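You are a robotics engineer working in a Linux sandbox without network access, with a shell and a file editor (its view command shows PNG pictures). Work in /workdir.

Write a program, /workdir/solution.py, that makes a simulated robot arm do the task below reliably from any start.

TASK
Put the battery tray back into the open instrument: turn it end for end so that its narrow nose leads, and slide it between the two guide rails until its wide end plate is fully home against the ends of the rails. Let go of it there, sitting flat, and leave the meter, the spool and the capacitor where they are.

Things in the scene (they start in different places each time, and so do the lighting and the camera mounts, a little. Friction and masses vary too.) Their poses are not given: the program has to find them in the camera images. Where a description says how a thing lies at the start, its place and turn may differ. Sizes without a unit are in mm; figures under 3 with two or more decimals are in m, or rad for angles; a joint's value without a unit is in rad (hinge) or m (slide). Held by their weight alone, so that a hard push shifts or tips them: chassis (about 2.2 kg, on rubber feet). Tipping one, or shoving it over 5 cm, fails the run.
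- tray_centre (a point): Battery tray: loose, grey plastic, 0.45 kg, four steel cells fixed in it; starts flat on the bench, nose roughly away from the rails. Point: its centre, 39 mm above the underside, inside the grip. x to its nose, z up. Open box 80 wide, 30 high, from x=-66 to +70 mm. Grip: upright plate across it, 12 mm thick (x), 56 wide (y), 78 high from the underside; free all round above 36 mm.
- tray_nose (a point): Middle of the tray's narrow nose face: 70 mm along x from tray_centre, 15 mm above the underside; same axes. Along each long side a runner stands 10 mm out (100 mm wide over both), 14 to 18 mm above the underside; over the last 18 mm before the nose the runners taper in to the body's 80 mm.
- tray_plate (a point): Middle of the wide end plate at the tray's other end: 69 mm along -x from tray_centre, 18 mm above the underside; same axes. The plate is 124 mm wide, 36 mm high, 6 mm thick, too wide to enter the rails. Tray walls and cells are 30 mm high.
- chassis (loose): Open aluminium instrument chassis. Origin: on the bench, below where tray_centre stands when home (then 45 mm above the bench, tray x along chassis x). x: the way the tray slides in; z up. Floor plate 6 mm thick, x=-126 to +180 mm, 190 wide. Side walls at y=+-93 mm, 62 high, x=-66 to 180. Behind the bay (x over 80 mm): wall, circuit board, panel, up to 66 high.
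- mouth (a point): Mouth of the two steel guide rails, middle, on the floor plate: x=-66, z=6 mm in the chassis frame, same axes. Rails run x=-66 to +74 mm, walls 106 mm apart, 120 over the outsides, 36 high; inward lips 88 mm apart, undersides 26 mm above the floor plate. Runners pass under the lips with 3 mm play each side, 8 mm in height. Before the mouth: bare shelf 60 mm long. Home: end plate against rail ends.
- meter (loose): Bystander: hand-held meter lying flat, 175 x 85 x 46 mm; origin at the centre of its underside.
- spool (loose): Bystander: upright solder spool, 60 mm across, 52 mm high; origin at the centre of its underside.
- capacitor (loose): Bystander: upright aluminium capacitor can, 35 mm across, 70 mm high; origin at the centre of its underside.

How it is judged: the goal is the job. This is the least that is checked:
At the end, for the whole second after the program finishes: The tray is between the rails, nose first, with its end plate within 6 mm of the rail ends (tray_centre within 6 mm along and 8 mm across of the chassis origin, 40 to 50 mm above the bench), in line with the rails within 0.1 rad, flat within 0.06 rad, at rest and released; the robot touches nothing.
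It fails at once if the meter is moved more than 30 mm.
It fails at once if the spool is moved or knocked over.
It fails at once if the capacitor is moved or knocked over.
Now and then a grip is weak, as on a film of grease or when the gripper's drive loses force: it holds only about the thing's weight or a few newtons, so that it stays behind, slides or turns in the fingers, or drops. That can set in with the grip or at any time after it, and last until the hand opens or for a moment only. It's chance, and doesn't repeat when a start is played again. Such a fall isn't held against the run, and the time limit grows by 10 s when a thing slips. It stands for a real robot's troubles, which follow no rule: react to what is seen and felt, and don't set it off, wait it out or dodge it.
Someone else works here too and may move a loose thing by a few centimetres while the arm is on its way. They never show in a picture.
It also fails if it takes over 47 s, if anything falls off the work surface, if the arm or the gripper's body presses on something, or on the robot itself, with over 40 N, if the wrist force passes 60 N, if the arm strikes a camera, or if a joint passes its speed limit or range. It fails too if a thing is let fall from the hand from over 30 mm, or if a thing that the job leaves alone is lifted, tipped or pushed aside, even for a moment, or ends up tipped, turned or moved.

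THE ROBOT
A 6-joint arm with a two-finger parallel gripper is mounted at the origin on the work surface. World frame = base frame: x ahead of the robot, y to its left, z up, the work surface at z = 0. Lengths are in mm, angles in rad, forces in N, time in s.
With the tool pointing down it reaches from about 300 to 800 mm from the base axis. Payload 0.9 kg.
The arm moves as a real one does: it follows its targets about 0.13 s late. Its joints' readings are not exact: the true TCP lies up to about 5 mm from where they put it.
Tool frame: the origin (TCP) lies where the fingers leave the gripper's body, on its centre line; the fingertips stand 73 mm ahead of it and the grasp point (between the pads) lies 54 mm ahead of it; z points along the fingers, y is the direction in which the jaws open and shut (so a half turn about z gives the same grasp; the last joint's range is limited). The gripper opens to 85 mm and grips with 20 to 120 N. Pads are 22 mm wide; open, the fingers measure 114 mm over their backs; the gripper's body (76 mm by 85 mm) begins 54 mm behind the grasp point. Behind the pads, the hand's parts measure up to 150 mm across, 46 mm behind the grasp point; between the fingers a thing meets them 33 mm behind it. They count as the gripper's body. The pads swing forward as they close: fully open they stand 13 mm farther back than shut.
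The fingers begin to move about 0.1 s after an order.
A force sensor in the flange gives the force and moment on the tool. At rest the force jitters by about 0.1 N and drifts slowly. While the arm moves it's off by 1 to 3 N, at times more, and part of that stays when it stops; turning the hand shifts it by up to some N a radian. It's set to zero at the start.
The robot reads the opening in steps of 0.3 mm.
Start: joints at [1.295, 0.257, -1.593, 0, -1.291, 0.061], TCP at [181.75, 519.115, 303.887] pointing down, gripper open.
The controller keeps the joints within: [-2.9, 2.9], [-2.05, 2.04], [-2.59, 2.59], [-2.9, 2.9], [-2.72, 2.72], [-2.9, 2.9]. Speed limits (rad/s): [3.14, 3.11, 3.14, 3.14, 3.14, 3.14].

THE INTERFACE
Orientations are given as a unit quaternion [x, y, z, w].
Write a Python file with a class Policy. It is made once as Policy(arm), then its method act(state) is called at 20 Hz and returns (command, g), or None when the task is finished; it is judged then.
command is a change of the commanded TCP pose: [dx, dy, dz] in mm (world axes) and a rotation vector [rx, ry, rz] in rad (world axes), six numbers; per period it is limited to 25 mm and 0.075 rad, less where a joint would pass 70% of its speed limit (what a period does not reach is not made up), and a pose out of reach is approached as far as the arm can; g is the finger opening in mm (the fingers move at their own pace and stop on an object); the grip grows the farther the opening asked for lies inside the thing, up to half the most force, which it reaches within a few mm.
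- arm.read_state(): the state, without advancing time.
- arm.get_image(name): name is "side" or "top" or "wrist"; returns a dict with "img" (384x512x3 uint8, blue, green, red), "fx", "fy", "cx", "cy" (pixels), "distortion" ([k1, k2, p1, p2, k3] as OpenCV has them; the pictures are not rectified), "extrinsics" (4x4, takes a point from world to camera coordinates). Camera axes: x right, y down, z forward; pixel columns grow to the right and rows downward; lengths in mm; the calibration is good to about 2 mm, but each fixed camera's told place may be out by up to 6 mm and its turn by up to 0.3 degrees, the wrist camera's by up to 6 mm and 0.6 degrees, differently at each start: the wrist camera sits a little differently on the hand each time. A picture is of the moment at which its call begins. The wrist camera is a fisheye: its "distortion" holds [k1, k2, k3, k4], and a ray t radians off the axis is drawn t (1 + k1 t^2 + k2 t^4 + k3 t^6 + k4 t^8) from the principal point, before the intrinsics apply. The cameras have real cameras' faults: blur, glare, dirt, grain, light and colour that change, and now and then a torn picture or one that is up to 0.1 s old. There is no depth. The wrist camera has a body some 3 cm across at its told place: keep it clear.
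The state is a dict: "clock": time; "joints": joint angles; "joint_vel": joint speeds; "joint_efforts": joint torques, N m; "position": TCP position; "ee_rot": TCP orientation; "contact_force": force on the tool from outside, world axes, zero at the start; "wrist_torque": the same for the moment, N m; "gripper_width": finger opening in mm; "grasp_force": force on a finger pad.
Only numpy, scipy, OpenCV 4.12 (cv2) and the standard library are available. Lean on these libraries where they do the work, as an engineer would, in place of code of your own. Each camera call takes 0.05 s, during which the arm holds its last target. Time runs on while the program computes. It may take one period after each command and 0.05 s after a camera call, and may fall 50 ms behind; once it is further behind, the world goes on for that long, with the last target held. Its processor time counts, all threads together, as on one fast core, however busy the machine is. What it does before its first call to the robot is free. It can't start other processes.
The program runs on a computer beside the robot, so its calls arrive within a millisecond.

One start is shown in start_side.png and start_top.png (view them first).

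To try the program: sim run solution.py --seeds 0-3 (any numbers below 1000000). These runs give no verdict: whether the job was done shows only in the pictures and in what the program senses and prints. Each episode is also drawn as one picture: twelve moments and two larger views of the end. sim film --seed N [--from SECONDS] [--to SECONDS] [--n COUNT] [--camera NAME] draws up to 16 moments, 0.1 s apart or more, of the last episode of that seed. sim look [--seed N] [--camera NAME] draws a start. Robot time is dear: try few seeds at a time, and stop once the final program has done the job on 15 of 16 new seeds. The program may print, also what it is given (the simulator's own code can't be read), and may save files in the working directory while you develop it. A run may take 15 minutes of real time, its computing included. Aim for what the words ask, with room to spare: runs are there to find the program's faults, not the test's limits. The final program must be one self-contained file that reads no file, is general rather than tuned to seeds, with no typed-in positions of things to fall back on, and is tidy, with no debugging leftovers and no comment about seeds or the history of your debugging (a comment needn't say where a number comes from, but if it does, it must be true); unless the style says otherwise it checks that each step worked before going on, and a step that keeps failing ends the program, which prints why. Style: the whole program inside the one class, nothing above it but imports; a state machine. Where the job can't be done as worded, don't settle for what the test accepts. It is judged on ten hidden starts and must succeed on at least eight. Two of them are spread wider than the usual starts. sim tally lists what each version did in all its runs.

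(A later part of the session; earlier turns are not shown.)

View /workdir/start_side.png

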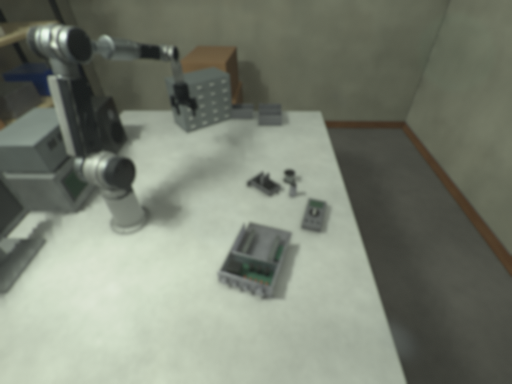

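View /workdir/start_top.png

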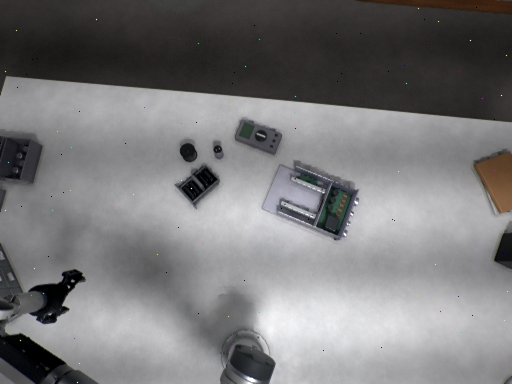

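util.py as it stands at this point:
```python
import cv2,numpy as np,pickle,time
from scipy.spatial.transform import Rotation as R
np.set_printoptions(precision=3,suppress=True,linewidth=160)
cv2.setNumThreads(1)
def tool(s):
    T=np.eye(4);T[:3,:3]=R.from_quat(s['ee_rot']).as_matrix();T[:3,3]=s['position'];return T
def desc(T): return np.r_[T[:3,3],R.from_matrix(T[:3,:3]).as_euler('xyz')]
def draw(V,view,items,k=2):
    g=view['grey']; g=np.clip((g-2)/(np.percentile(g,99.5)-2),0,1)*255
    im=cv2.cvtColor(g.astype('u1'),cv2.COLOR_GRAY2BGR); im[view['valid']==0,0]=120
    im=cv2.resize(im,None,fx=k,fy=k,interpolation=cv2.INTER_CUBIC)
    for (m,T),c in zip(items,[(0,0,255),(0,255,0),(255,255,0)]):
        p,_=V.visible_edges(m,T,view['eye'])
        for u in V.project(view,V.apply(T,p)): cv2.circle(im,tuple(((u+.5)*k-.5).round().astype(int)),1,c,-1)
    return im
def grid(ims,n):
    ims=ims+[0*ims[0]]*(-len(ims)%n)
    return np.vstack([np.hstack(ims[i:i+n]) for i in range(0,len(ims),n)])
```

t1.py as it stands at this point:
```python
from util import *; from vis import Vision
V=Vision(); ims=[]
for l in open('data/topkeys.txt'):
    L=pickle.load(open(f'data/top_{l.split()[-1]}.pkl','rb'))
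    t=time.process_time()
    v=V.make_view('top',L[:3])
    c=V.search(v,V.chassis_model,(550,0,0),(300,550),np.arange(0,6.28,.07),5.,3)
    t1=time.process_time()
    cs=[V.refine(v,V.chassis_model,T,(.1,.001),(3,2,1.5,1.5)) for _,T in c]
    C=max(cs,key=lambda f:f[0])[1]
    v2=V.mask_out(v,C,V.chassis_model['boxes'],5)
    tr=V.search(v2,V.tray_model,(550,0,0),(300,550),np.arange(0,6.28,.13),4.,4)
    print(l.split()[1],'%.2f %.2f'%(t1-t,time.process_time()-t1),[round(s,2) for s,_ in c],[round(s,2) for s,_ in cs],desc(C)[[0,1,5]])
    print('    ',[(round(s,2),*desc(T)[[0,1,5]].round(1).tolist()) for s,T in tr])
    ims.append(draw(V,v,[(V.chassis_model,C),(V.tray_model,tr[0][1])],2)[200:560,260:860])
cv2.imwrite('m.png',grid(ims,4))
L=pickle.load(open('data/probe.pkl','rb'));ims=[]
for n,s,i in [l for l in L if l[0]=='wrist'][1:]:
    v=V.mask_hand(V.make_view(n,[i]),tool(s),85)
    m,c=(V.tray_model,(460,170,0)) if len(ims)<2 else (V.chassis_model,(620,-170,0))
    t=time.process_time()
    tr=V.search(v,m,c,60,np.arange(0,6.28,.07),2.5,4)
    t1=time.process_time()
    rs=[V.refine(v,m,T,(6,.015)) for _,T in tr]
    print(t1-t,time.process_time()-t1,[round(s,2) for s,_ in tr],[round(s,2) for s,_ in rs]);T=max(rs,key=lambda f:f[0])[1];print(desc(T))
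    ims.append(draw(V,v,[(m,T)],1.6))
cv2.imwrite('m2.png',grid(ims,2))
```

```bash
cd /workdir; cat > solution.py <<'E'
import itertools

import cv2
import numpy as np
from scipy import fft
from scipy.spatial.transform import Rotation


class Policy:
    """Puts the battery tray back between the rails of the instrument.

    A state machine: survey > inspect > grasp > lift > carry > align > insert > release > verify,
    with set_down to let go of the tray and grip it anew. Each state is a generator that yields one
    command per period and returns the name of the next state.

    Things are found by matching 3-D edge models to the pictures: roughly in the top camera, finely
    in the wrist camera. Tray and rails are measured in the same wrist picture, so that the errors of
    the camera mount and of the joints cancel. Poses are 4x4 matrices whose origin is on the thing's
    underside. The hand points down throughout; its target is (x, y, z, yaw).
    """

    # Solid boxes (x0, x1, y0, y1, z0, z1) and edges (polylines); both are also mirrored in y.
    TRAY_BOXES = [(-72, -66, -62, 62, 0, 36), (-66, 70, 36, 40, 0, 30), (66, 70, -40, 40, 0, 30),
                  (-66, 70, -40, 40, 0, 16), (-66, 52, 40, 50, 14, 18), (-6, 6, -28, 28, 0, 78)]
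    TRAY_LINES = [[(-66, 0, 36), (-66, 62, 36), (-72, 62, 36), (-72, 0, 36)],
                  [(-66, 62, 36), (-66, 62, 0), (-66, 40, 0), (70, 40, 0), (70, 0, 0)],
                  [(-72, 62, 36), (-72, 62, 0), (-72, 0, 0)],
                  [(-66, 40, 30), (70, 40, 30), (70, 0, 30)],
                  [(-66, 36, 30), (66, 36, 30), (66, 0, 30)],
                  [(-66, 50, 18), (52, 50, 18), (70, 40, 18)],
                  [(6, 0, 77), (6, 26, 77)], [(-6, 0, 77), (-6, 26, 77)], [(-4, 28, 77), (4, 28, 77)]]
    CHASSIS_BOXES = [(-126, 180, -95, 95, 0, 6), (-66, 180, 91, 95, 6, 62), (-66, 74, 53, 60, 6, 36),
                     (-66, 74, 44, 60, 32, 36), (80, 84, -91, 91, 6, 62), (176, 180, -95, 95, 6, 66)]
    CHASSIS_LINES = [[(-126, 0, 6), (-126, 95, 6), (-66, 95, 6), (-66, 95, 62), (180, 95, 62)],
                     [(-66, 91, 6), (-66, 91, 62), (176, 91, 62)],
                     [(-66, 95, 0), (180, 95, 0)],
                     [(74, 44, 36), (-66, 44, 36), (-66, 60, 36), (74, 60, 36)],
                     [(-66, 60, 36), (-66, 60, 6), (74, 60, 6)],
                     [(-66, 53, 32), (-66, 53, 6), (74, 53, 6)],
                     [(80, 0, 62), (80, 91, 62)], [(84, 0, 62), (84, 91, 62)],
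                     [(176, 0, 66), (176, 95, 66)], [(180, 0, 66), (180, 95, 66)]]
    TRAY_OUTLINE = [(-72, 0), (-72, 31), (-72, 62), (-66, 62), (-36, 50), (-6, 50), (23, 50), (52, 50),
                    (70, 40), (70, 13)]
    FLOOR = 6.0             # top of the chassis floor plate
    ENTRY = -136.0          # tray position along the chassis when its nose is at the mouth

    PERIOD = 0.05
    SHOULDER_OFFSET = 33.3  # the arm's plane passes this far from the base axis
    WRIST_RANGE = 2.84      # usable range of the last joint
    REACH = (330.0, 780.0)
    INSPECT_Z = 225.0       # TCP heights over the tray's underside
    HOVER_Z = 170.0
    GRIP_Z = 116.0
    LOW_CARRY = 18.0        # heights of the carried tray over the bench
    HIGH_CARRY = 90.0
    SLIDE_GAP = 3.5         # height of the tray over the floor plate while it slides in
    OPEN = 60.0
    SHUT = 0.0
    MAX_VISITS = 6          # entries into one state before giving up

    def __init__(self, arm):
        cv2.setNumThreads(1)
        self.arm = arm
        meter = [[(-87, 0, 42), (-87, 42, 42), (87, 42, 42), (87, 0, 42)]]
        self.models = dict(
            tray=self.make_model(self.TRAY_BOXES, self.TRAY_LINES, 3, 30),
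            chassis=self.make_model(self.CHASSIS_BOXES, self.CHASSIS_LINES, 4, 30),
            meter=self.make_model([(-87, 87, -42, 42, 0, 42)], meter, 4, 42),
            spool=self.make_can(30, 52), capacitor=self.make_can(17.5, 70))
        self.lens_maps = {}
        self.state = None       # latest robot state
        self.target = None      # commanded (x, y, z, yaw)
        self.opening = self.OPEN
        self.tray = None        # world poses
        self.chassis = None
        self.held = None        # tray pose in the tool frame while it is gripped
        self.top_scene = {}     # name: (score, pose) as the top camera sees it
        self.false_trays = []
        self.carry_z = None     # TCP height at which the gripped tray would stand on the bench
        self.visits = {}
        self.trouble = ""
        self.name = "survey"
        self.running = self.survey()

    def act(self, state):
        self.state = state
        while self.name != "done":
            try:
                return next(self.running), self.opening
            except StopIteration as finished:
                self.enter(finished.value)
        return None

    def enter(self, name):
        self.visits[name] = self.visits.get(name, 0) + 1
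        if self.visits[name] > self.MAX_VISITS and self.name != "give_up":
            name = "give_up"
        self.name = name
        if name != "done":
            self.running = getattr(self, name)()

    def retry(self, name, trouble):
        self.trouble = f"{self.name}: {trouble}"
        print(f"{self.state['clock']:.1f} s, {self.trouble}")
        return name

    # ------------------------------------------------------------------ states

    def survey(self):
        """Find everything roughly in the top camera."""
        if self.target is None:
            self.sync()
            self.home = self.target.copy()
        else:
            yield from self.rise(self.INSPECT_Z)
            yield from self.move(self.home)
            yield from self.settle()
        view = self.look("top")
        for name, turn, cell in (("chassis", 2 * np.pi, 7), ("tray", np.pi, 5), ("meter", np.pi, 5),
                                 ("spool", 0, 3), ("capacitor", 0, 3)):
            model = self.models[name]
            yaws = np.arange(0, turn + 1e-3, 1.2 * cell / model["radius"]) if turn else [0.0]
            sheet = view
            for T in self.false_trays if name == "tray" else ():
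                sheet = self.mask_out(sheet, T, model["boxes"], 0)
            guesses = self.search(sheet, model, (560, 0, 0), (330, 560), yaws, cell, 3)
            if name == "tray":
                guesses += [T @ self.pose((0, 0), np.pi) for T in guesses]
            self.top_scene[name] = max((self.match_top(sheet, name, T, 14, 0.08) for T in guesses),
                                       key=lambda found: found[0])
            view = self.mask_out(view, self.top_scene[name][1], model["boxes"], 4)
        if min(self.top_scene[name][0] for name in ("chassis", "tray")) < 0.35:
            self.false_trays = []
            return self.retry("survey", "the tray or the chassis is not in the top picture")
        self.tray, self.chassis = self.top_scene["tray"][1], self.top_scene["chassis"][1]
        return "inspect"

    def inspect(self):
        """Look at the tray from above, and tell its nose from its end plate."""
        self.opening = self.OPEN
        yield from self.rise(self.HOVER_Z)
        yield from self.move([*self.tray[:2, 3], self.INSPECT_Z, self.grip_yaw()])
        yield from self.settle()
        start = self.pose(self.tray[:2, 3], self.yaw(self.tray))
        score, tray = self.locate(self.look("wrist"), "tray", start, 70, np.pi, (8, 0.03))
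        if score < 0.4:
            if self.trouble.startswith("inspect"):
                self.false_trays.append(start)
            return self.retry("survey", "the wrist camera does not find the tray")
        self.tray = tray
        return "grasp"

    def grasp(self):
        """Come down astride the grip plate, checking the tray's place on the way, and close."""
        for height in (self.HOVER_Z, self.GRIP_Z):
            for _ in range(3):
                grip = self.apply(self.tray, np.array([0, 0, 60.0]))
                goal = [*grip[:2], self.rest_height() + height, self.grip_yaw()]
                blocked = yield from self.move(goal, speed=130, stop=self.force_guard(10))
                if blocked:
                    return self.retry("inspect", "the hand met something on its way down")
                yield from self.settle()
                score, tray = self.locate(self.look("wrist"), "tray", self.tray, 12, 0.05, (5, 0.03))
                if score < 0.4:
                    return self.retry("inspect", "the tray is no longer where it was")
                shift = np.linalg.norm(tray[:2, 3] - self.tray[:2, 3])
                self.tray = tray
                if shift < 4:
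                    break
        self.opening = self.SHUT
        widths = []
        while len(widths) < 40 and (len(widths) < 8 or widths[-4] - widths[-1] > 0.4):
            yield from self.wait(1)
            widths.append(self.state["gripper_width"])
        if not 8 < widths[-1] < 16:
            return self.retry("inspect", f"the fingers closed to {widths[-1]:.1f} mm, not on the grip plate")
        self.carry_z = self.target[2] - self.rest_height()
        score, tray = self.locate(self.look("wrist"), "tray", self.tray, 12, 0.05, (5, 0.03))
        self.held = np.linalg.inv(self.tool()) @ tray
        if score < 0.4 or abs(self.held[0, 3]) > 15:
            return self.retry("set_down", "the tray does not sit well in the fingers")
        self.tray = tray
        return "align" if self.in_rails() else "lift"

    def lift(self):
        """Raise the tray a little and see that it came along."""
        yield from self.move([*self.target[:2], self.carry_z + self.LOW_CARRY, self.target[3]], speed=80)
        yield from self.settle()
        if not self.still_held(self.look("wrist")):
            return self.retry("set_down", "the tray did not come up with the hand")
        return "carry"

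    def carry(self):
        """Turn the tray and bring it in front of the rails, or half way if the wrist cannot turn so far."""
        self.update_top_scene()
        goal, arrives = self.carry_goal()
        for waypoint in self.plan_carry(goal):
            pushed, weight = self.force_guard(14), self.force()[2]
            unloaded = []

            def upset():
                unloaded.append(self.force()[2] - weight > 3)
                return pushed() or self.dropped() or sum(unloaded[-5:]) == 5

            if (yield from self.move(waypoint, speed=260, stop=upset)):
                return self.retry("set_down", "the tray slipped or met something")
        yield from self.settle()
        return "align" if arrives else "set_down"

    def align(self):
        """Measure tray and rails in one picture and line the nose up just before the mouth."""
        reach, turn = 45, 0.2
        for _ in range(5):
            view = self.look("wrist")
            if not self.still_held(view):
                return self.retry("set_down", "the tray has slipped in the fingers")
            if not self.find_chassis(view, reach, turn):
                return self.retry("set_down", "the wrist camera does not find the rails")
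            reach, turn = 8, 0.03
            offset = np.linalg.inv(self.chassis) @ self.tray
            along = offset[0, 3] if self.in_rails() else self.ENTRY - 10
            goal = self.hand_for(self.chassis @ self.pose((along, 0, self.FLOOR + self.SLIDE_GAP)))
            error = np.abs(goal - self.target)
            if abs(self.wrist_angle(goal)) > self.WRIST_RANGE + 0.03:
                return self.retry("set_down", "the wrist cannot turn far enough")
            if (yield from self.move(goal, speed=90, stop=self.force_guard(10))):
                return self.retry("set_down", "the tray met something before the mouth")
            yield from self.settle()
            if error[:3].max() < 2.5 and error[3] < 0.015:
                return "insert"
        return self.retry("set_down", "the tray does not come into line")

    def insert(self):
        """Slide the tray along the rails, yielding sideways and upwards, until the end plate stops it."""
        axes = self.pose((0, 0), self.yaw(self.chassis))[:3, :3]
        zero, speed = self.force(), 0.0
        while True:
            along = (np.linalg.inv(self.chassis) @ self.tool() @ self.held)[0, 3]
            force = (self.force() - zero) @ axes
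            if self.dropped():
                return self.retry("set_down", "the tray left the fingers")
            if force[0] < -7 or np.linalg.norm(force) > 20 or along > 8:
                break
            wanted = 25 if along < self.ENTRY + 20 else np.clip(-3 * (along + 6), 9, 70)
            speed = min(wanted, speed + 8)
            give = np.clip(0.08 * (force - np.clip(force, -3, 3)), -0.5, 0.5)
            yield self.command(self.target + [*axes @ (speed * self.PERIOD, give[1], give[2]), 0])
        back = 0.0 if along > -6 else 14.0
        self.sync()
        yield from self.move(self.target - [*axes[:, 0] * back, 0], speed=60)
        yield from self.settle()
        return self.retry("align", f"the tray jammed {-along:.0f} mm short of home") if back else "release"

    def release(self):
        """Stand the tray on the floor plate and let go."""
        yield from self.lower(self.SLIDE_GAP + 2)
        yield from self.let_go()
        return "verify"

    def verify(self):
        """Look from above whether the tray is home; if not, grip it again."""
        yield from self.rise(self.INSPECT_Z - 20)
        yield from self.settle()
        view = self.look("wrist")
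        score, self.tray = self.locate(view, "tray", self.tray, 20, 0.1, (5, 0.03))
        if score < 0.35 or not self.find_chassis(view, 10, 0.03):
            return self.retry("verify", "the tray or the rails cannot be made out")
        offset = np.linalg.inv(self.chassis) @ self.tray
        if abs(offset[0, 3]) > 3 or abs(offset[1, 3]) > 5 or abs(offset[2, 3] - self.FLOOR) > 5:
            return self.retry("grasp", f"the tray is not home: {offset[:3, 3].round(1)}")
        print(f"The tray is home, {abs(offset[0, 3]):.1f} mm from the rail ends.")
        return "done"

    def set_down(self):
        """Lower the tray until it stands, let go, and start again from where it is."""
        yield from self.settle()
        if not self.dropped():
            height = self.target[2] - self.carry_z
            yield from self.lower(height + 1)
        yield from self.let_go()
        return "inspect"

    def give_up(self):
        """Leave the tray standing and the hand clear, and say why."""
        print(f"Giving up; the last trouble was in {self.trouble}.")
        if self.held is not None:
            yield from self.set_down()
        yield from self.rise(self.INSPECT_Z)
        return "done"

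    # ------------------------------------------------------------------ motion

    def tool(self):
        T = self.pose(self.state["position"])
        T[:3, :3] = Rotation.from_quat(self.state["ee_rot"]).as_matrix()
        return T

    def force(self):
        return np.array(self.state["contact_force"])

    def force_guard(self, limit):
        zero = self.force()
        return lambda: np.linalg.norm(self.force() - zero) > limit

    def dropped(self):
        return self.state["gripper_width"] < 7

    def sync(self):
        """Take the measured pose as the commanded one, with the yaw unwrapped as the joints have it."""
        joints = self.state["joints"]
        turns = joints[0] - joints[5]
        self.target = np.append(self.state["position"], turns + self.wrap(self.yaw(self.tool()) - turns))

    def command(self, target):
        step, self.target = target - self.target, target
        return np.array([*step[:3], 0, 0, step[3]])

    def wait(self, periods):
        for _ in range(periods):
            yield np.zeros(6)

    def settle(self):
        yield from self.wait(4)
        for _ in range(10):
            if np.abs(self.state["joint_vel"]).max() < 0.012:
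                break
            yield from self.wait(1)

    def duration(self, a, b, speed):
        """Time for a smooth move, within the limits of speed, acceleration and wrist rate."""
        distance = np.linalg.norm(b[..., :3] - a[..., :3], axis=-1)
        turn = np.maximum(np.abs(b[..., 3] - a[..., 3]), 0.75 * np.abs(self.wrist_angle(b) - self.wrist_angle(a)))
        return np.maximum(distance / speed, turn / 1.4) + np.minimum(0.4, 0.1 * np.sqrt(distance + 100 * turn))

    def move(self, goal, speed=450, stop=None):
        """Move in a straight line. Returns True if stop() cut the move short."""
        start, goal = self.target.copy(), np.array(goal, float)
        periods = max(1, int(np.ceil(self.duration(start, goal, speed) / self.PERIOD)))
        t = np.arange(periods) + 0.5
        rate = np.sin(np.pi / 2 * np.minimum(np.minimum(t, periods - t) / 8, 1)) ** 2
        for share in np.cumsum(rate) / rate.sum():
            if stop and stop():
                yield from self.halt()
                return True
            yield self.command(start + share * (goal - start))
        return False

    def halt(self):
        """Take back the part of the command that the arm has not yet followed."""
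        here = self.target.copy()
        here[:3] += np.clip(self.state["position"] - here[:3], -12, 12)
        yield self.command(here)

    def rise(self, z):
        if self.target[2] < z - 1:
            yield from self.move([*self.target[:2], z, self.target[3]], speed=250)

    def lower(self, depth):
        """Go down by up to depth, until the tray's weight is taken from below."""
        bottom, weight = self.target[2] - depth, self.force()[2]
        while self.target[2] > bottom and self.force()[2] - weight < 3.5:
            step = np.clip(0.15 * (self.target[2] - bottom - 20), 0.7, 4)
            yield self.command(self.target - (0, 0, step, 0))
        yield from self.halt()

    def let_go(self):
        if self.held is not None:
            self.tray = self.tool() @ self.held
        self.held, self.opening = None, self.OPEN
        for _ in range(25):
            if self.state["gripper_width"] > self.OPEN - 15:
                break
            yield from self.wait(1)

    # ------------------------------------------------------------------ planning

    def wrist_angle(self, target):
        """Angle of the last joint for hand targets (x, y, z, yaw)."""
        x, y = target[..., 0], target[..., 1]
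        return np.arctan2(y, x) + np.arcsin(self.SHOULDER_OFFSET / np.hypot(x, y)) - target[..., 3]

    def hand_at(self, position, yaw):
        """Hand target with the yaw wound so that the last joint is within half a turn."""
        target = np.append(position, yaw)
        angle = self.wrist_angle(target)
        target[3] += angle - self.wrap(angle)
        return target

    def hand_for(self, tray):
        """Hand target that puts the gripped tray at the given pose."""
        tool = self.tool()
        now = tool @ self.held
        turn = self.wrap(self.yaw(tray) - self.yaw(now))
        position = tray[:3, 3] + self.apply(self.pose((0, 0), turn), tool[:3, 3] - now[:3, 3])
        return self.hand_at(position + self.target[:3] - tool[:3, 3], self.target[3] + turn)

    def can_insert(self, hand_yaw):
        """Whether the wrist can keep this yaw all the way along the rails."""
        start = self.hand_at(self.apply(self.chassis, np.array([self.ENTRY - 50, 0, 0])), hand_yaw)
        end = np.append(self.chassis[:3, 3], start[3])
        return max(abs(self.wrist_angle(start)), abs(self.wrist_angle(end))) < self.WRIST_RANGE - 0.05

    def grip_yaw(self):
        """Of the two ways round to grip the plate, the one with which the wrist can finish the job."""
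        options = []
        for side in (np.pi / 2, -np.pi / 2):
            grip = self.hand_at(self.tray[:3, 3], self.yaw(self.tray) + side)
            options.append((abs(self.wrist_angle(grip)) > self.WRIST_RANGE,
                            not self.can_insert(self.yaw(self.chassis) + side),
                            abs(grip[3] - self.target[3]), grip[3]))
        return min(options)[-1]

    def rest_height(self):
        """Height of what the tray stands on: the chassis floor or the bench."""
        x, y = (np.linalg.inv(self.chassis) @ self.tray)[:2, 3]
        return self.FLOOR * np.clip((x + 260) / 134, 0, 1) * (x > -196 and abs(y) < 130)

    def in_rails(self):
        offset = np.linalg.inv(self.chassis) @ self.tray
        return offset[0, 3] > self.ENTRY - 10 and abs(offset[1, 3]) < 15 and abs(self.yaw(offset)) < 0.2

    def clearance(self, targets):
        """Distance from the gripped tray to the nearest other thing, for hand targets (..., 4)."""
        outline = np.array([(x, side * y, 0) for x, y in self.TRAY_OUTLINE for side in (1, -1)], float)
        outline = self.apply(self.held, outline) @ (1, -1j, 0)
        points = (targets @ (1, 1j, 0, 0))[..., None] + np.exp(1j * targets[..., 3:]) * outline
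        nearest = np.inf
        for name, middle, half, radius in (("chassis", 62, (128, 95), 0), ("meter", 0, (88, 43), 0),
                                           ("spool", 0, (0, 0), 30), ("capacitor", 0, (0, 0), 18)):
            T = self.chassis if name == "chassis" else self.top_scene[name][1]
            local = (points - complex(*T[:2, 3])) * np.exp(-1j * self.yaw(T)) - middle
            dx, dy = np.abs(local.real) - half[0], np.abs(local.imag) - half[1]
            distance = np.hypot(np.maximum(dx, 0), np.maximum(dy, 0)) + np.minimum(np.maximum(dx, dy), 0)
            nearest = np.minimum(nearest, distance.min(-1) - radius)
        return nearest

    def spots(self):
        """Hand targets on a grid round the present one, all within reach."""
        steps = np.arange(-180, 181, 30)
        spots = self.target + [(dx, dy, 0, 0) for dx in steps for dy in steps]
        radius = np.hypot(spots[:, 0], spots[:, 1])
        return spots[(radius > self.REACH[0]) & (radius < self.REACH[1])]

    def carry_goal(self):
        """Where to carry the tray, and whether that is in front of the rails or a place to regrip."""
        goals = np.array([self.hand_for(self.chassis @ self.pose((self.ENTRY - gap, 0))) for gap in (45, 30, 20)])
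        goals[:, 2] = self.target[2]
        if self.can_insert(goals[0, 3]):
            return goals[np.argmax(np.minimum(self.clearance(goals), 20 + np.array([0.2, 0.1, 0])))], True
        spots = self.spots()
        spots[:, 3] += np.clip(self.wrap(goals[0, 3] - self.target[3]), -1.2, 1.2)
        cost = (np.linalg.norm(spots[:, :2] - self.target[:2], axis=1)
                + 10 * np.maximum(85 - self.clearance(spots), 0)
                + 1e4 * (np.abs(self.wrist_angle(spots)) > self.WRIST_RANGE))
        return spots[cost.argmin()], False

    def plan_carry(self, goal):
        """Waypoints to goal: just above the bench round the other things, or over them if need be."""
        start, spots = self.target, self.spots()
        routes = []
        for before, after in ((0, 0), (0, 1), (0.15, 0.15), (0.5, 0.5), (1, 1)):
            route = np.stack(np.broadcast_arrays(start, spots, spots, goal), axis=1)
            route[:, 1:3, 3] = start[3] + np.array([before, after]) * (goal[3] - start[3])
            routes.append(route)
        routes = np.concatenate(routes)
        a, b = routes[:, :-1], routes[:, 1:]
        shares = np.array([0.06, 0.15, 0.3, 0.45, 0.6, 0.75, 0.88, 1])[:, None]
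        samples = a[:, :, None] + shares * (b - a)[:, :, None]
        room = self.clearance(samples)
        times = self.duration(a, b, 260)
        tight = min(25, self.clearance(np.array([start, goal])).min() - 2)
        feasible = ((np.abs(self.wrist_angle(samples)).max((1, 2)) < self.WRIST_RANGE + 0.03)
                    & (room.min((1, 2)) > tight))
        cost = times.sum(1) + (times * np.mean(np.maximum(60 - room, 0) ** 2, axis=2)).sum(1) / 300
        all_seen = min(score for score, _ in self.top_scene.values()) > 0.45
        if all_seen and feasible.any():
            return routes[np.where(feasible, cost, np.inf).argmin(), 1:]
        up = (0, 0, self.HIGH_CARRY - self.LOW_CARRY, 0)
        return [start + up, goal + up, goal]

    # ------------------------------------------------------------------ finding things

    def update_top_scene(self):
        """Follow anything that has been moved since the survey and that the arm does not hide."""
        view = self.mask_out(self.look("top"), self.tray, self.models["tray"]["boxes"], 4)
        for name in ("chassis", "meter", "spool", "capacitor"):
            before, old = self.top_scene[name]
            score, new = self.match_top(view, name, old, 55, 0.25 if name in ("chassis", "meter") else 0)
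            if score > 0.8 * before:
                self.top_scene[name] = before, new
                if name == "chassis":
                    self.chassis = new @ np.linalg.inv(old) @ self.chassis
            view = self.mask_out(view, self.top_scene[name][1], self.models[name]["boxes"], 4)

    def match_top(self, view, name, start, reach, turn):
        yaws = self.yaw(start) + np.linspace(-turn, turn, 2 * round(turn / 0.04) + 1)
        return self.search(view, self.models[name], start[:3, 3], reach, yaws, 3, 1, scored=True)[0]

    def still_held(self, view):
        """Measure the tray in the hand, and tell whether it sits as it did."""
        if self.dropped():
            return False
        expected = self.tool() @ self.held
        score, self.tray = self.locate(view, "tray", expected, 9, 0, (8, 0.08))
        slip = np.linalg.inv(expected) @ self.tray
        if score < 0.35 or np.linalg.norm(slip[:3, 3]) > 5 or np.linalg.norm(slip[:2, 2]) > 0.035:
            return False
        self.held = np.linalg.inv(self.tool()) @ self.tray
        return True

    def find_chassis(self, view, reach, turn):
        view = self.mask_out(view, self.tray, self.models["tray"]["boxes"], 2)
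        score, chassis = self.locate(view, "chassis", self.chassis, reach, turn, (4, 0.008))
        if score > 0.25:
            self.chassis = chassis
        return score > 0.25

    def locate(self, view, name, start, reach, turn, slack):
        """Score and pose of a thing in a wrist picture, within reach and turn of the start pose."""
        model = self.models[name]
        yaws = self.yaw(start) + np.linspace(-turn, turn, 2 * round(turn * model["radius"] / 6) + 1)
        guesses = [start] + self.search(view, model, start[:3, 3], reach, yaws, 2.5, 4 if reach > 20 else 1)
        fits = [self.refine(view, model, T, slack, (7, 5, 3, 2)) for T in guesses]
        return self.refine(view, model, max(fits, key=lambda fit: fit[0])[1], slack, (3, 2, 1.5, 1.5))

    # ------------------------------------------------------------------ pictures and edge models

    def look(self, camera):
        """An undistorted grey picture; the median of three rids it of grain and tears."""
        shots = [self.arm.get_image(camera) for _ in range(3)]
        self.state = self.arm.read_state()
        a, b, c = (cv2.cvtColor(shot["img"].astype(np.float32), cv2.COLOR_BGR2GRAY) for shot in shots)
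        grey = np.maximum(np.minimum(a, b), np.minimum(np.maximum(a, b), c))
        ring = np.uint8([[1, 1, 1], [1, 0, 1], [1, 1, 1]])
        specks = (grey > cv2.dilate(grey, ring) + 12) | (grey < cv2.erode(grey, ring) - 12)
        grey = np.sqrt(np.where(specks, cv2.medianBlur(grey, 3), grey) + 4)
        shot = shots[-1]
        if camera not in self.lens_maps:
            lens, size = (cv2.fisheye, (720, 520)) if camera == "wrist" else (cv2, (512, 384))
            K = np.array([[shot["fx"], 0, shot["cx"]], [0, shot["fy"], shot["cy"]], [0, 0, 1]])
            ideal = np.array([[shot["fx"], 0, size[0] / 2], [0, shot["fx"], size[1] / 2], [0, 0, 1]])
            u, v = lens.initUndistortRectifyMap(K, np.asarray(shot["distortion"]), np.eye(3), ideal, size,
                                                cv2.CV_32FC1)
            self.lens_maps[camera] = ideal, u, v, np.uint8((u > 3) & (u < 508) & (v > 3) & (v < 380))
        ideal, u, v, valid = self.lens_maps[camera]
        grey = cv2.GaussianBlur(cv2.remap(grey, u, v, cv2.INTER_LINEAR, borderMode=cv2.BORDER_REPLICATE),
                                (0, 0), 0.75)
        gradient = cv2.merge([cv2.Scharr(grey, -1, 1, 0), cv2.Scharr(grey, -1, 0, 1)])
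        noise = 2.5 * np.median(np.linalg.norm(gradient[::4, ::4], axis=2)[valid[::4, ::4] > 0]) + 0.3
        E = np.asarray(shot["extrinsics"])
        view = dict(grey=grey, gradient=gradient, noise=noise, valid=valid, P=ideal @ E[:3],
                    eye=-E[:3, :3].T @ E[:3, 3])
        return self.mask_hand(view) if camera == "wrist" else view

    def mask_hand(self, view):
        half = self.state["gripper_width"] / 2
        tip = 73 - 13 * (half / 42.5) ** 2
        boxes = [(-11, 11, half, half + 8, 20, tip), (-14, 14, half, half + 22, 0, tip - 34),
                 (-19, 19, 0, half + 34, -30, tip - 56)]
        return self.mask_out(view, self.tool(), self.mirrored(boxes), 4)

    def mask_out(self, view, T, boxes, margin):
        """A copy of the view in which whatever lies behind the boxes is ignored."""
        view = dict(view, valid=view["valid"].copy())
        for box in boxes + (-margin, margin):
            corners = self.project(view, self.apply(T, np.array(list(itertools.product(*box)))))
            cv2.fillConvexPoly(view["valid"], cv2.convexHull(corners.round().astype(np.int32)), 0)
        return view

    @staticmethod
    def mirrored(boxes):
        both = set(boxes) | {(x0, x1, -y1, -y0, z0, z1) for x0, x1, y0, y1, z0, z1 in boxes}
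        return np.array(sorted(both), float).reshape(-1, 3, 2)

    def make_model(self, boxes, lines, spacing, level):
        """Points along the edges, with their tangents; level is the height of the most telling edges."""
        points, tangents = [], []
        for line, side in itertools.product(lines, (1, -1)):
            line = np.array(line, float) * (1, side, 1)
            for a, b in zip(line[:-1], line[1:]):
                length = np.linalg.norm(b - a)
                count = max(1, round(length / spacing))
                points.append(a + np.outer((np.arange(count) + 0.5) / count, b - a))
                tangents.append(np.tile((b - a) / length, (count, 1)))
        points = np.vstack(points)
        return dict(points=points, tangents=np.vstack(tangents), boxes=self.mirrored(boxes), level=level,
                    radius=np.linalg.norm(points[:, :2], axis=1).max())

    def make_can(self, radius, height):
        rim = [(radius * np.cos(a), radius * np.sin(a), height) for a in np.linspace(0, np.pi, 17)]
        return self.make_model([(-radius, radius, -radius, radius, 0, height)], [rim], 3, height)

    def visible_edges(self, model, T, eye):
        """The edge points that the thing itself does not hide from the eye."""
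        points = model["points"]
        ray = (self.apply(np.linalg.inv(T), eye) - points + 1e-6).T[:, None]
        low, high = (model["boxes"] + (0.4, -0.4)).T[..., None]
        a, b = (low - points.T[:, None]) / ray, (high - points.T[:, None]) / ray
        enter, leave = np.minimum(a, b).max(0), np.maximum(a, b).min(0)
        seen = ~((enter < leave) & (leave > 0)).any(0)
        return points[seen], model["tangents"][seen]

    def edge_field(self, view, corner, size, cell, z):
        """Edges of the picture laid on a level plane: complex numbers of twice the gradient's angle."""
        H = view["P"] @ np.array([[cell, 0, corner[0]], [0, cell, corner[1]], [0, 0, z], [0, 0, 1]])
        grey = cv2.warpPerspective(view["grey"], H, size, flags=cv2.WARP_INVERSE_MAP | cv2.INTER_LINEAR,
                                   borderMode=cv2.BORDER_REPLICATE)
        valid = cv2.warpPerspective(view["valid"], H, size, flags=cv2.WARP_INVERSE_MAP)
        gradient = cv2.Scharr(grey, -1, 1, 0) + 1j * cv2.Scharr(grey, -1, 0, 1)
        field = valid * gradient ** 2 / (np.abs(gradient) ** 2 + 2 * view["noise"] ** 2)
        return field.astype(np.complex64)

    def search(self, view, model, centre, reach, yaws, cell, count, scored=False):
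        """The best few distinct level poses within reach of centre, by correlating edge directions."""
        centre, eye = np.asarray(centre, float), view["eye"]
        z = centre[2] + model["level"]
        templates = []
        for yaw in yaws:
            T = self.pose(centre, yaw)
            points, tangents = self.visible_edges(model, T, eye)
            ends = self.apply(T, np.vstack([points, points + tangents]))
            flat = eye + (ends - eye) * (eye[2] - z) / (eye[2] - ends[:, 2:])
            a, b = np.split((flat[:, :2] - centre[:2]) / cell, 2)
            along = (b - a) @ (1, 1j)
            templates.append((a.round().astype(int), -along ** 2 / (np.abs(along) + 1e-9)))
        span = max(np.abs(cells).max() for cells, _ in templates)
        steps = np.ceil(np.broadcast_to(reach, 2) / cell).astype(int)
        size = tuple(fft.next_fast_len(int(n)) for n in 2 * (steps + span) + 1)
        spectrum = fft.fft2(self.edge_field(view, centre[:2] - (steps + span) * cell, size, cell, z))
        found = []
        for yaw, (cells, weights) in zip(yaws, templates):
            template = np.zeros_like(spectrum)
            np.add.at(template, tuple((cells + span).T[::-1]), weights / np.abs(weights).sum())
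            scores = fft.ifft2(spectrum * fft.fft2(template).conj()).real
            _, best, _, at = cv2.minMaxLoc(scores[:2 * steps[1] + 1, :2 * steps[0] + 1].copy())
            found.append((best, self.pose(centre + np.append((at - steps) * cell, 0), yaw)))
        picked = []
        for score, T in sorted(found, key=lambda hit: -hit[0]):
            if len(picked) < count and all(np.abs(self.apply(T - U, model["points"])).max() > 6 * cell
                                           for _, U in picked):
                picked.append((score, T))
        return picked if scored else [T for _, T in picked]

    def refine(self, view, model, start, slack, radii):
        """Fit a pose to the nearest picture edges by robust Gauss-Newton steps; returns (score, pose).

        slack is how far (height, tilt) may be expected to differ from the start; radii are the
        distances in pixels within which edges are sought, one per step.
        """
        T, moved = start.copy(), np.zeros(6)
        prior = 1 / np.array([30, 30, slack[0], slack[1], slack[1], 0.3]) ** 2
        points, tangents = self.visible_edges(model, T, view["eye"])
        pixels = self.project(view, self.apply(T, points)).astype(np.float32)
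        seen = cv2.remap(view["valid"], pixels[None], None, cv2.INTER_NEAREST)[0] > 0
        points, tangents = points[seen], tangents[seen]
        if len(points) < 40:
            return 0.0, T
        basis = np.eye(3)[:, None]
        motions = np.concatenate([basis + 0 * points, np.cross(basis, points), tangents[None]])
        for radius in radii:
            P = view["P"] @ T
            q = self.apply(P, points)
            pixels = q[:, :2] / q[:, 2:]
            flow = motions @ P[:, :3].T
            flow = (flow[..., :2] - pixels * flow[..., 2:]) / q[:, 2:]
            length = np.linalg.norm(flow[6], axis=1)
            normal = flow[6, :, ::-1] * (1, -1) / (length[:, None] + 1e-9)
            share = np.minimum(length / np.median(length), 1) ** 2
            jacobian = (flow[:6] * normal).sum(2).T
            error, weight = self.nearest_edges(view, pixels, normal, radius)
            step = np.zeros(6)
            for _ in range(3):
                w = 0.25 * weight * share / (1 + ((error - jacobian @ step) / (0.4 * radius)) ** 2)
                step = np.linalg.solve((jacobian.T * w) @ jacobian + np.diag(prior),
                                       (jacobian.T * w) @ error - prior * moved)
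            moved += step
            change = self.pose(step[:3])
            change[:3, :3] = Rotation.from_rotvec(step[3:]).as_matrix()
            T = T @ change
        return weight @ share / share.sum(), T

    @staticmethod
    def nearest_edges(view, pixels, normal, radius):
        """For each pixel, the distance along its normal to the likeliest edge, and that edge's merit."""
        offsets = np.arange(-radius - 1, radius + 1.01, 0.5)
        probes = (pixels[:, None] + offsets[:, None] * normal[:, None]).astype(np.float32)
        gx, gy = cv2.split(cv2.remap(view["gradient"], probes, None, cv2.INTER_LINEAR))
        across = np.abs(gx * normal[:, :1] + gy * normal[:, 1:])
        strength = across ** 2 / (gx ** 2 + gy ** 2 + view["noise"] ** 2)
        peak = (across[:, 1:-1] >= across[:, :-2]) & (across[:, 1:-1] > across[:, 2:])
        merit = peak * strength[:, 1:-1] ** 2 * np.exp(-(offsets[1:-1] / radius) ** 2)
        rows, best = np.arange(len(pixels)), merit.argmax(1)
        low, middle, high = (across[rows, best + k] for k in range(3))
        fine = 0.25 * np.clip((high - low) / np.maximum(2 * middle - low - high, 1e-6), -1, 1)
        return offsets[best + 1] + fine, merit[rows, best]

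    # ------------------------------------------------------------------ geometry

    @staticmethod
    def pose(position, yaw=0.0):
        T = np.eye(4)
        T[:2, :2] = [[np.cos(yaw), -np.sin(yaw)], [np.sin(yaw), np.cos(yaw)]]
        T[:len(position), 3] = position
        return T

    @staticmethod
    def yaw(T):
        return np.arctan2(T[1, 0], T[0, 0])

    @staticmethod
    def wrap(angle):
        return (angle + np.pi) % (2 * np.pi) - np.pi

    @staticmethod
    def apply(T, points):
        return points @ T[:3, :3].T + T[:3, 3]

    def project(self, view, points):
        q = self.apply(view["P"], points)
        return q[:, :2] / np.maximum(q[:, 2:], 1.0)
E
cat > devtail.py <<'E'

import pickle, time
Base = Policy
def _d(T): return np.r_[T[:3,3].round(1),Rotation.from_matrix(T[:3,:3]).as_euler('xyz').round(3)].tolist()
class Rec:
    def __init__(s,arm): s.arm=arm; s.shots=[]
    def get_image(s,n):
        i=s.arm.get_image(n); s.shots.append(i); return i
    def read_state(s): return s.arm.read_state()
class Policy(Base):
    def __init__(s,arm):
        super().__init__(Rec(arm)); s.L=dict(looks=[],ticks=[],fits=[],text=[])
    def say(s,*a): s.L['text'].append('%.2f '%s.state['clock']+' '.join(map(str,a)))
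    def look(s,c):
        v=super().look(c); s.L['looks'].append((c,s.name,s.state,s.arm.shots[-3:])); return v
    def locate(s,view,name,start,*a):
        t=time.process_time(); r=super().locate(view,name,start,*a)
        s.L['fits'].append((len(s.L['looks'])-1,name,start,a,r,s.tray))
        s.say('  fit',name,'%.2f'%r[0],_d(r[1]),'rel tool',_d(np.linalg.inv(s.tool())@r[1])[:3] if name=='tray' else _d(np.linalg.inv(r[1])@s.tray),'%.2fs'%(time.process_time()-t)); return r
    def plan_carry(s,g):
        r=super().plan_carry(g); s.say('  plan',np.round([s.target,*r],2).tolist()); return r
    def enter(s,n):
        if s.name in('survey','carry'): s.say({k:(round(v[0],2),_d(v[1])[:2],_d(v[1])[5]) for k,v in s.top_scene.items()})
        s.say('->',n); super().enter(n)
    def act(s,st):
        try: r=super().act(st)
        except Exception:
            import traceback; traceback.print_exc(); r=None
        s.L['ticks'].append((s.name,st,s.target.copy()))
        if r is None or (st['clock']>44 and not hasattr(s,'dumped')):
            s.dumped=1
            k='%06d'%(abs(s.arm.shots[0]['extrinsics'][0,3]*1e4)%1e6)
            pickle.dump(s.L,open(f'data/run_{k}.pkl','wb')); open(f'data/run_{k}.txt','w').write('\n'.join(s.L['text'])+'\n'); print('key',k)
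        return r
E
cat > util.py <<'E'
import cv2,numpy as np,pickle,time,glob,sys
from scipy.spatial.transform import Rotation as R
from solution import Policy
np.set_printoptions(precision=3,suppress=True,linewidth=160)
class Fake:
    def __init__(s,st,shots): s.st=st; s.shots=list(shots); s.i=0
    def get_image(s,n): s.i+=1; return s.shots[(s.i-1)%3]
    def read_state(s): return s.st
def desc(T): return np.r_[T[:3,3],R.from_matrix(T[:3,:3]).as_euler('xyz')]
def getview(V,look):
    V.arm=Fake(look[2],look[3]); V.lens_maps={}; return V.look(look[0])
def draw(V,view,items,k=2):
    g=view['grey']; g=np.clip((g-2)/(np.percentile(g,99.5)-2),0,1)*255
    im=cv2.cvtColor(g.astype('u1'),cv2.COLOR_GRAY2BGR); im[view['valid']==0,0]=120
    im=cv2.resize(im,None,fx=k,fy=k,interpolation=cv2.INTER_CUBIC)
    for (m,T),c in zip(items,[(0,0,255),(0,255,0),(255,255,0),(255,0,255),(0,255,255)]):
        p,_=V.visible_edges(V.models[m],T,view['eye'])
        for u in V.project(view,V.apply(T,p)): cv2.circle(im,tuple(((u+.5)*k-.5).round().astype(int)),1,c,-1)
    return im
def grid(ims,n):
    ims=ims+[0*ims[0]]*(-len(ims)%n)
    return np.vstack([np.hstack(ims[i:i+n]) for i in range(0,len(ims),n)])
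E
cat > t1.py <<'E'
from util import *
ims=[];st=pickle.load(open('data/probe.pkl','rb'))[0][1]
for l in open('data/topkeys.txt'):
    L=pickle.load(open(f'data/top_{l.split()[-1]}.pkl','rb'))
    V=Policy(Fake(st,L[:3]));V.state=st
    t=time.process_time()
    for _ in V.survey(): pass
    print(l.split()[1],'%.2f'%(time.process_time()-t),[(k[:3],round(s,2),*desc(T)[[0,1,5]].round(1).tolist()) for k,(s,T) in V.top_scene.items()])
    ims.append(draw(V,V.look('top'),[(k,T) for k,(s,T) in V.top_scene.items()],2)[200:560,260:860])
cv2.imwrite('m.png',grid(ims,4))
E
OMP_NUM_THREADS=1 python3 t1.py
```

View /workdir/m.png

```text
0: 0.73 [('cha', 0.57, 583.0, -217.0, -1.8), ('tra', 0.62, 538.0, 395.0, -1.2), ('met', 0.62, 825.0, 68.0, 1.4), ('spo', 0.85, 743.0, 294.0, -0.1), ('cap', 0.44, 761.0, 132.0, 0.1)]
1: 1.05 [('cha', 0.67, 631.0, -179.0, -1.3), ('tra', 0.72, 477.0, 165.0, -0.8), ('met', 0.67, 820.0, -35.0, 1.6), ('spo', 0.9, 707.0, 324.0, -0.0), ('cap', 0.94, 725.0, 165.0, 0.1)]
2: 1.30 [('cha', 0.68, 557.0, -346.0, -1.8), ('tra', 0.76, 483.0, 363.0, 1.1), ('met', 0.77, 808.0, 36.0, 1.4), ('spo', 0.77, 746.0, 321.0, 0.0), ('cap', 0.92, 725.0, 219.0, 0.1)]
3: 1.17 [('cha', 0.71, 542.0, -292.0, -1.5), ('tra', 0.73, 432.0, 268.0, -1.6), ('met', 0.79, 810.0, -28.0, 1.8), ('spo', 0.72, 725.0, 345.0, 0.0), ('cap', 0.91, 752.0, 162.0, -0.1)]
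4: 1.12 [('cha', 0.64, 520.0, -298.0, -1.8), ('tra', 0.7, 496.0, 200.0, -2.2), ('met', 0.67, 810.0, 12.0, 1.4), ('spo', 0.88, 719.0, 360.0, -0.0), ('cap', 0.89, 749.0, 225.0, -0.1)]
5: 1.20 [('cha', 0.7, 507.0, -130.0, -1.7), ('tra', 0.72, 442.0, 180.0, -0.8), ('met', 0.77, 788.0, 17.0, 1.3), ('spo', 0.71, 686.0, 321.0, -0.1), ('cap', 0.95, 761.0, 198.0, 0.1)]
6: 0.99 [('cha', 0.64, 613.0, -340.0, -1.6), ('tra', 0.71, 617.0, 243.0, -1.1), ('met', 0.65, 830.0, -20.0, 1.9), ('spo', 0.94, 722.0, 285.0, -0.0), ('cap', 0.93, 749.0, 195.0, -0.0)]
7: 1.27 [('cha', 0.74, 542.0, -200.0, -1.8), ('tra', 0.76, 470.0, 365.0, 2.9), ('met', 0.84, 755.0, -10.0, 1.6), ('spo', 0.81, 767.0, 291.0, 0.0), ('cap', 0.93, 704.0, 165.0, -0.1)]
8: 1.33 [('cha', 0.67, 536.0, -207.0, -1.4), ('tra', 0.76, 475.0, 177.0, 0.8), ('met', 0.66, 787.0, 42.0, 1.3), ('spo', 0.95, 680.0, 297.0, 0.0), ('cap', 0.93, 707.0, 135.0, -0.1)]
9: 1.34 [('cha', 0.67, 490.0, -355.0, -1.4), ('tra', 0.67, 571.0, 263.0, -2.5), ('met', 0.71, 762.0, 5.0, 1.6), ('spo', 0.85, 758.0, 288.0, -0.1), ('cap', 0.91, 713.0, 171.0, 0.1)]
10: 1.33 [('cha', 0.58, 521.0, -214.0, -1.8), ('tra', 0.71, 460.0, 122.0, -0.7), ('met', 0.68, 770.0, 3.0, 1.3), ('spo', 0.92, 686.0, 303.0, -0.1), ('cap', 0.94, 728.0, 216.0, 0.1)]
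11: 0.95 [('cha', 0.7, 570.0, -323.0, -1.8), ('tra', 0.67, 457.0, 217.0, -0.2), ('met', 0.68, 745.0, 0.0, 1.5), ('spo', 0.9, 713.0, 279.0, 0.0), ('cap', 0.9, 728.0, 138.0, -0.1)]
12: 0.93 [('cha', 0.78, 480.0, -259.0, -1.8), ('tra', 0.78, 570.0, 228.0, -2.8), ('met', 0.79, 823.0, 7.0, 1.6), ('spo', 0.91, 686.0, 351.0, -0.0), ('cap', 0.93, 737.0, 195.0, 0.0)]
13: 0.75 [('cha', 0.58, 589.0, -88.0, -1.7), ('tra', 0.62, 490.0, 374.0, -1.8), ('met', 0.77, 810.0, 12.0, 1.4), ('spo', 0.78, 704.0, 294.0, -0.1), ('cap', 0.91, 731.0, 183.0, 0.1)]
14: 0.81 [('cha', 0.74, 616.0, -130.0, -1.3), ('tra', 0.71, 452.0, 110.0, -1.9), ('met', 0.78, 818.0, 15.0, 1.6), ('spo', 0.81, 674.0, 345.0, 0.0), ('cap', 0.94, 722.0, 171.0, 0.1)]
15: 1.23 [('cha', 0.76, 563.0, -264.0, -1.8), ('tra', 0.75, 578.0, 243.0, 0.6), ('met', 0.83, 765.0, 33.0, 1.5), ('spo', 0.91, 695.0, 309.0, 0.0), ('cap', 0.94, 725.0, 177.0, -0.1)]
```

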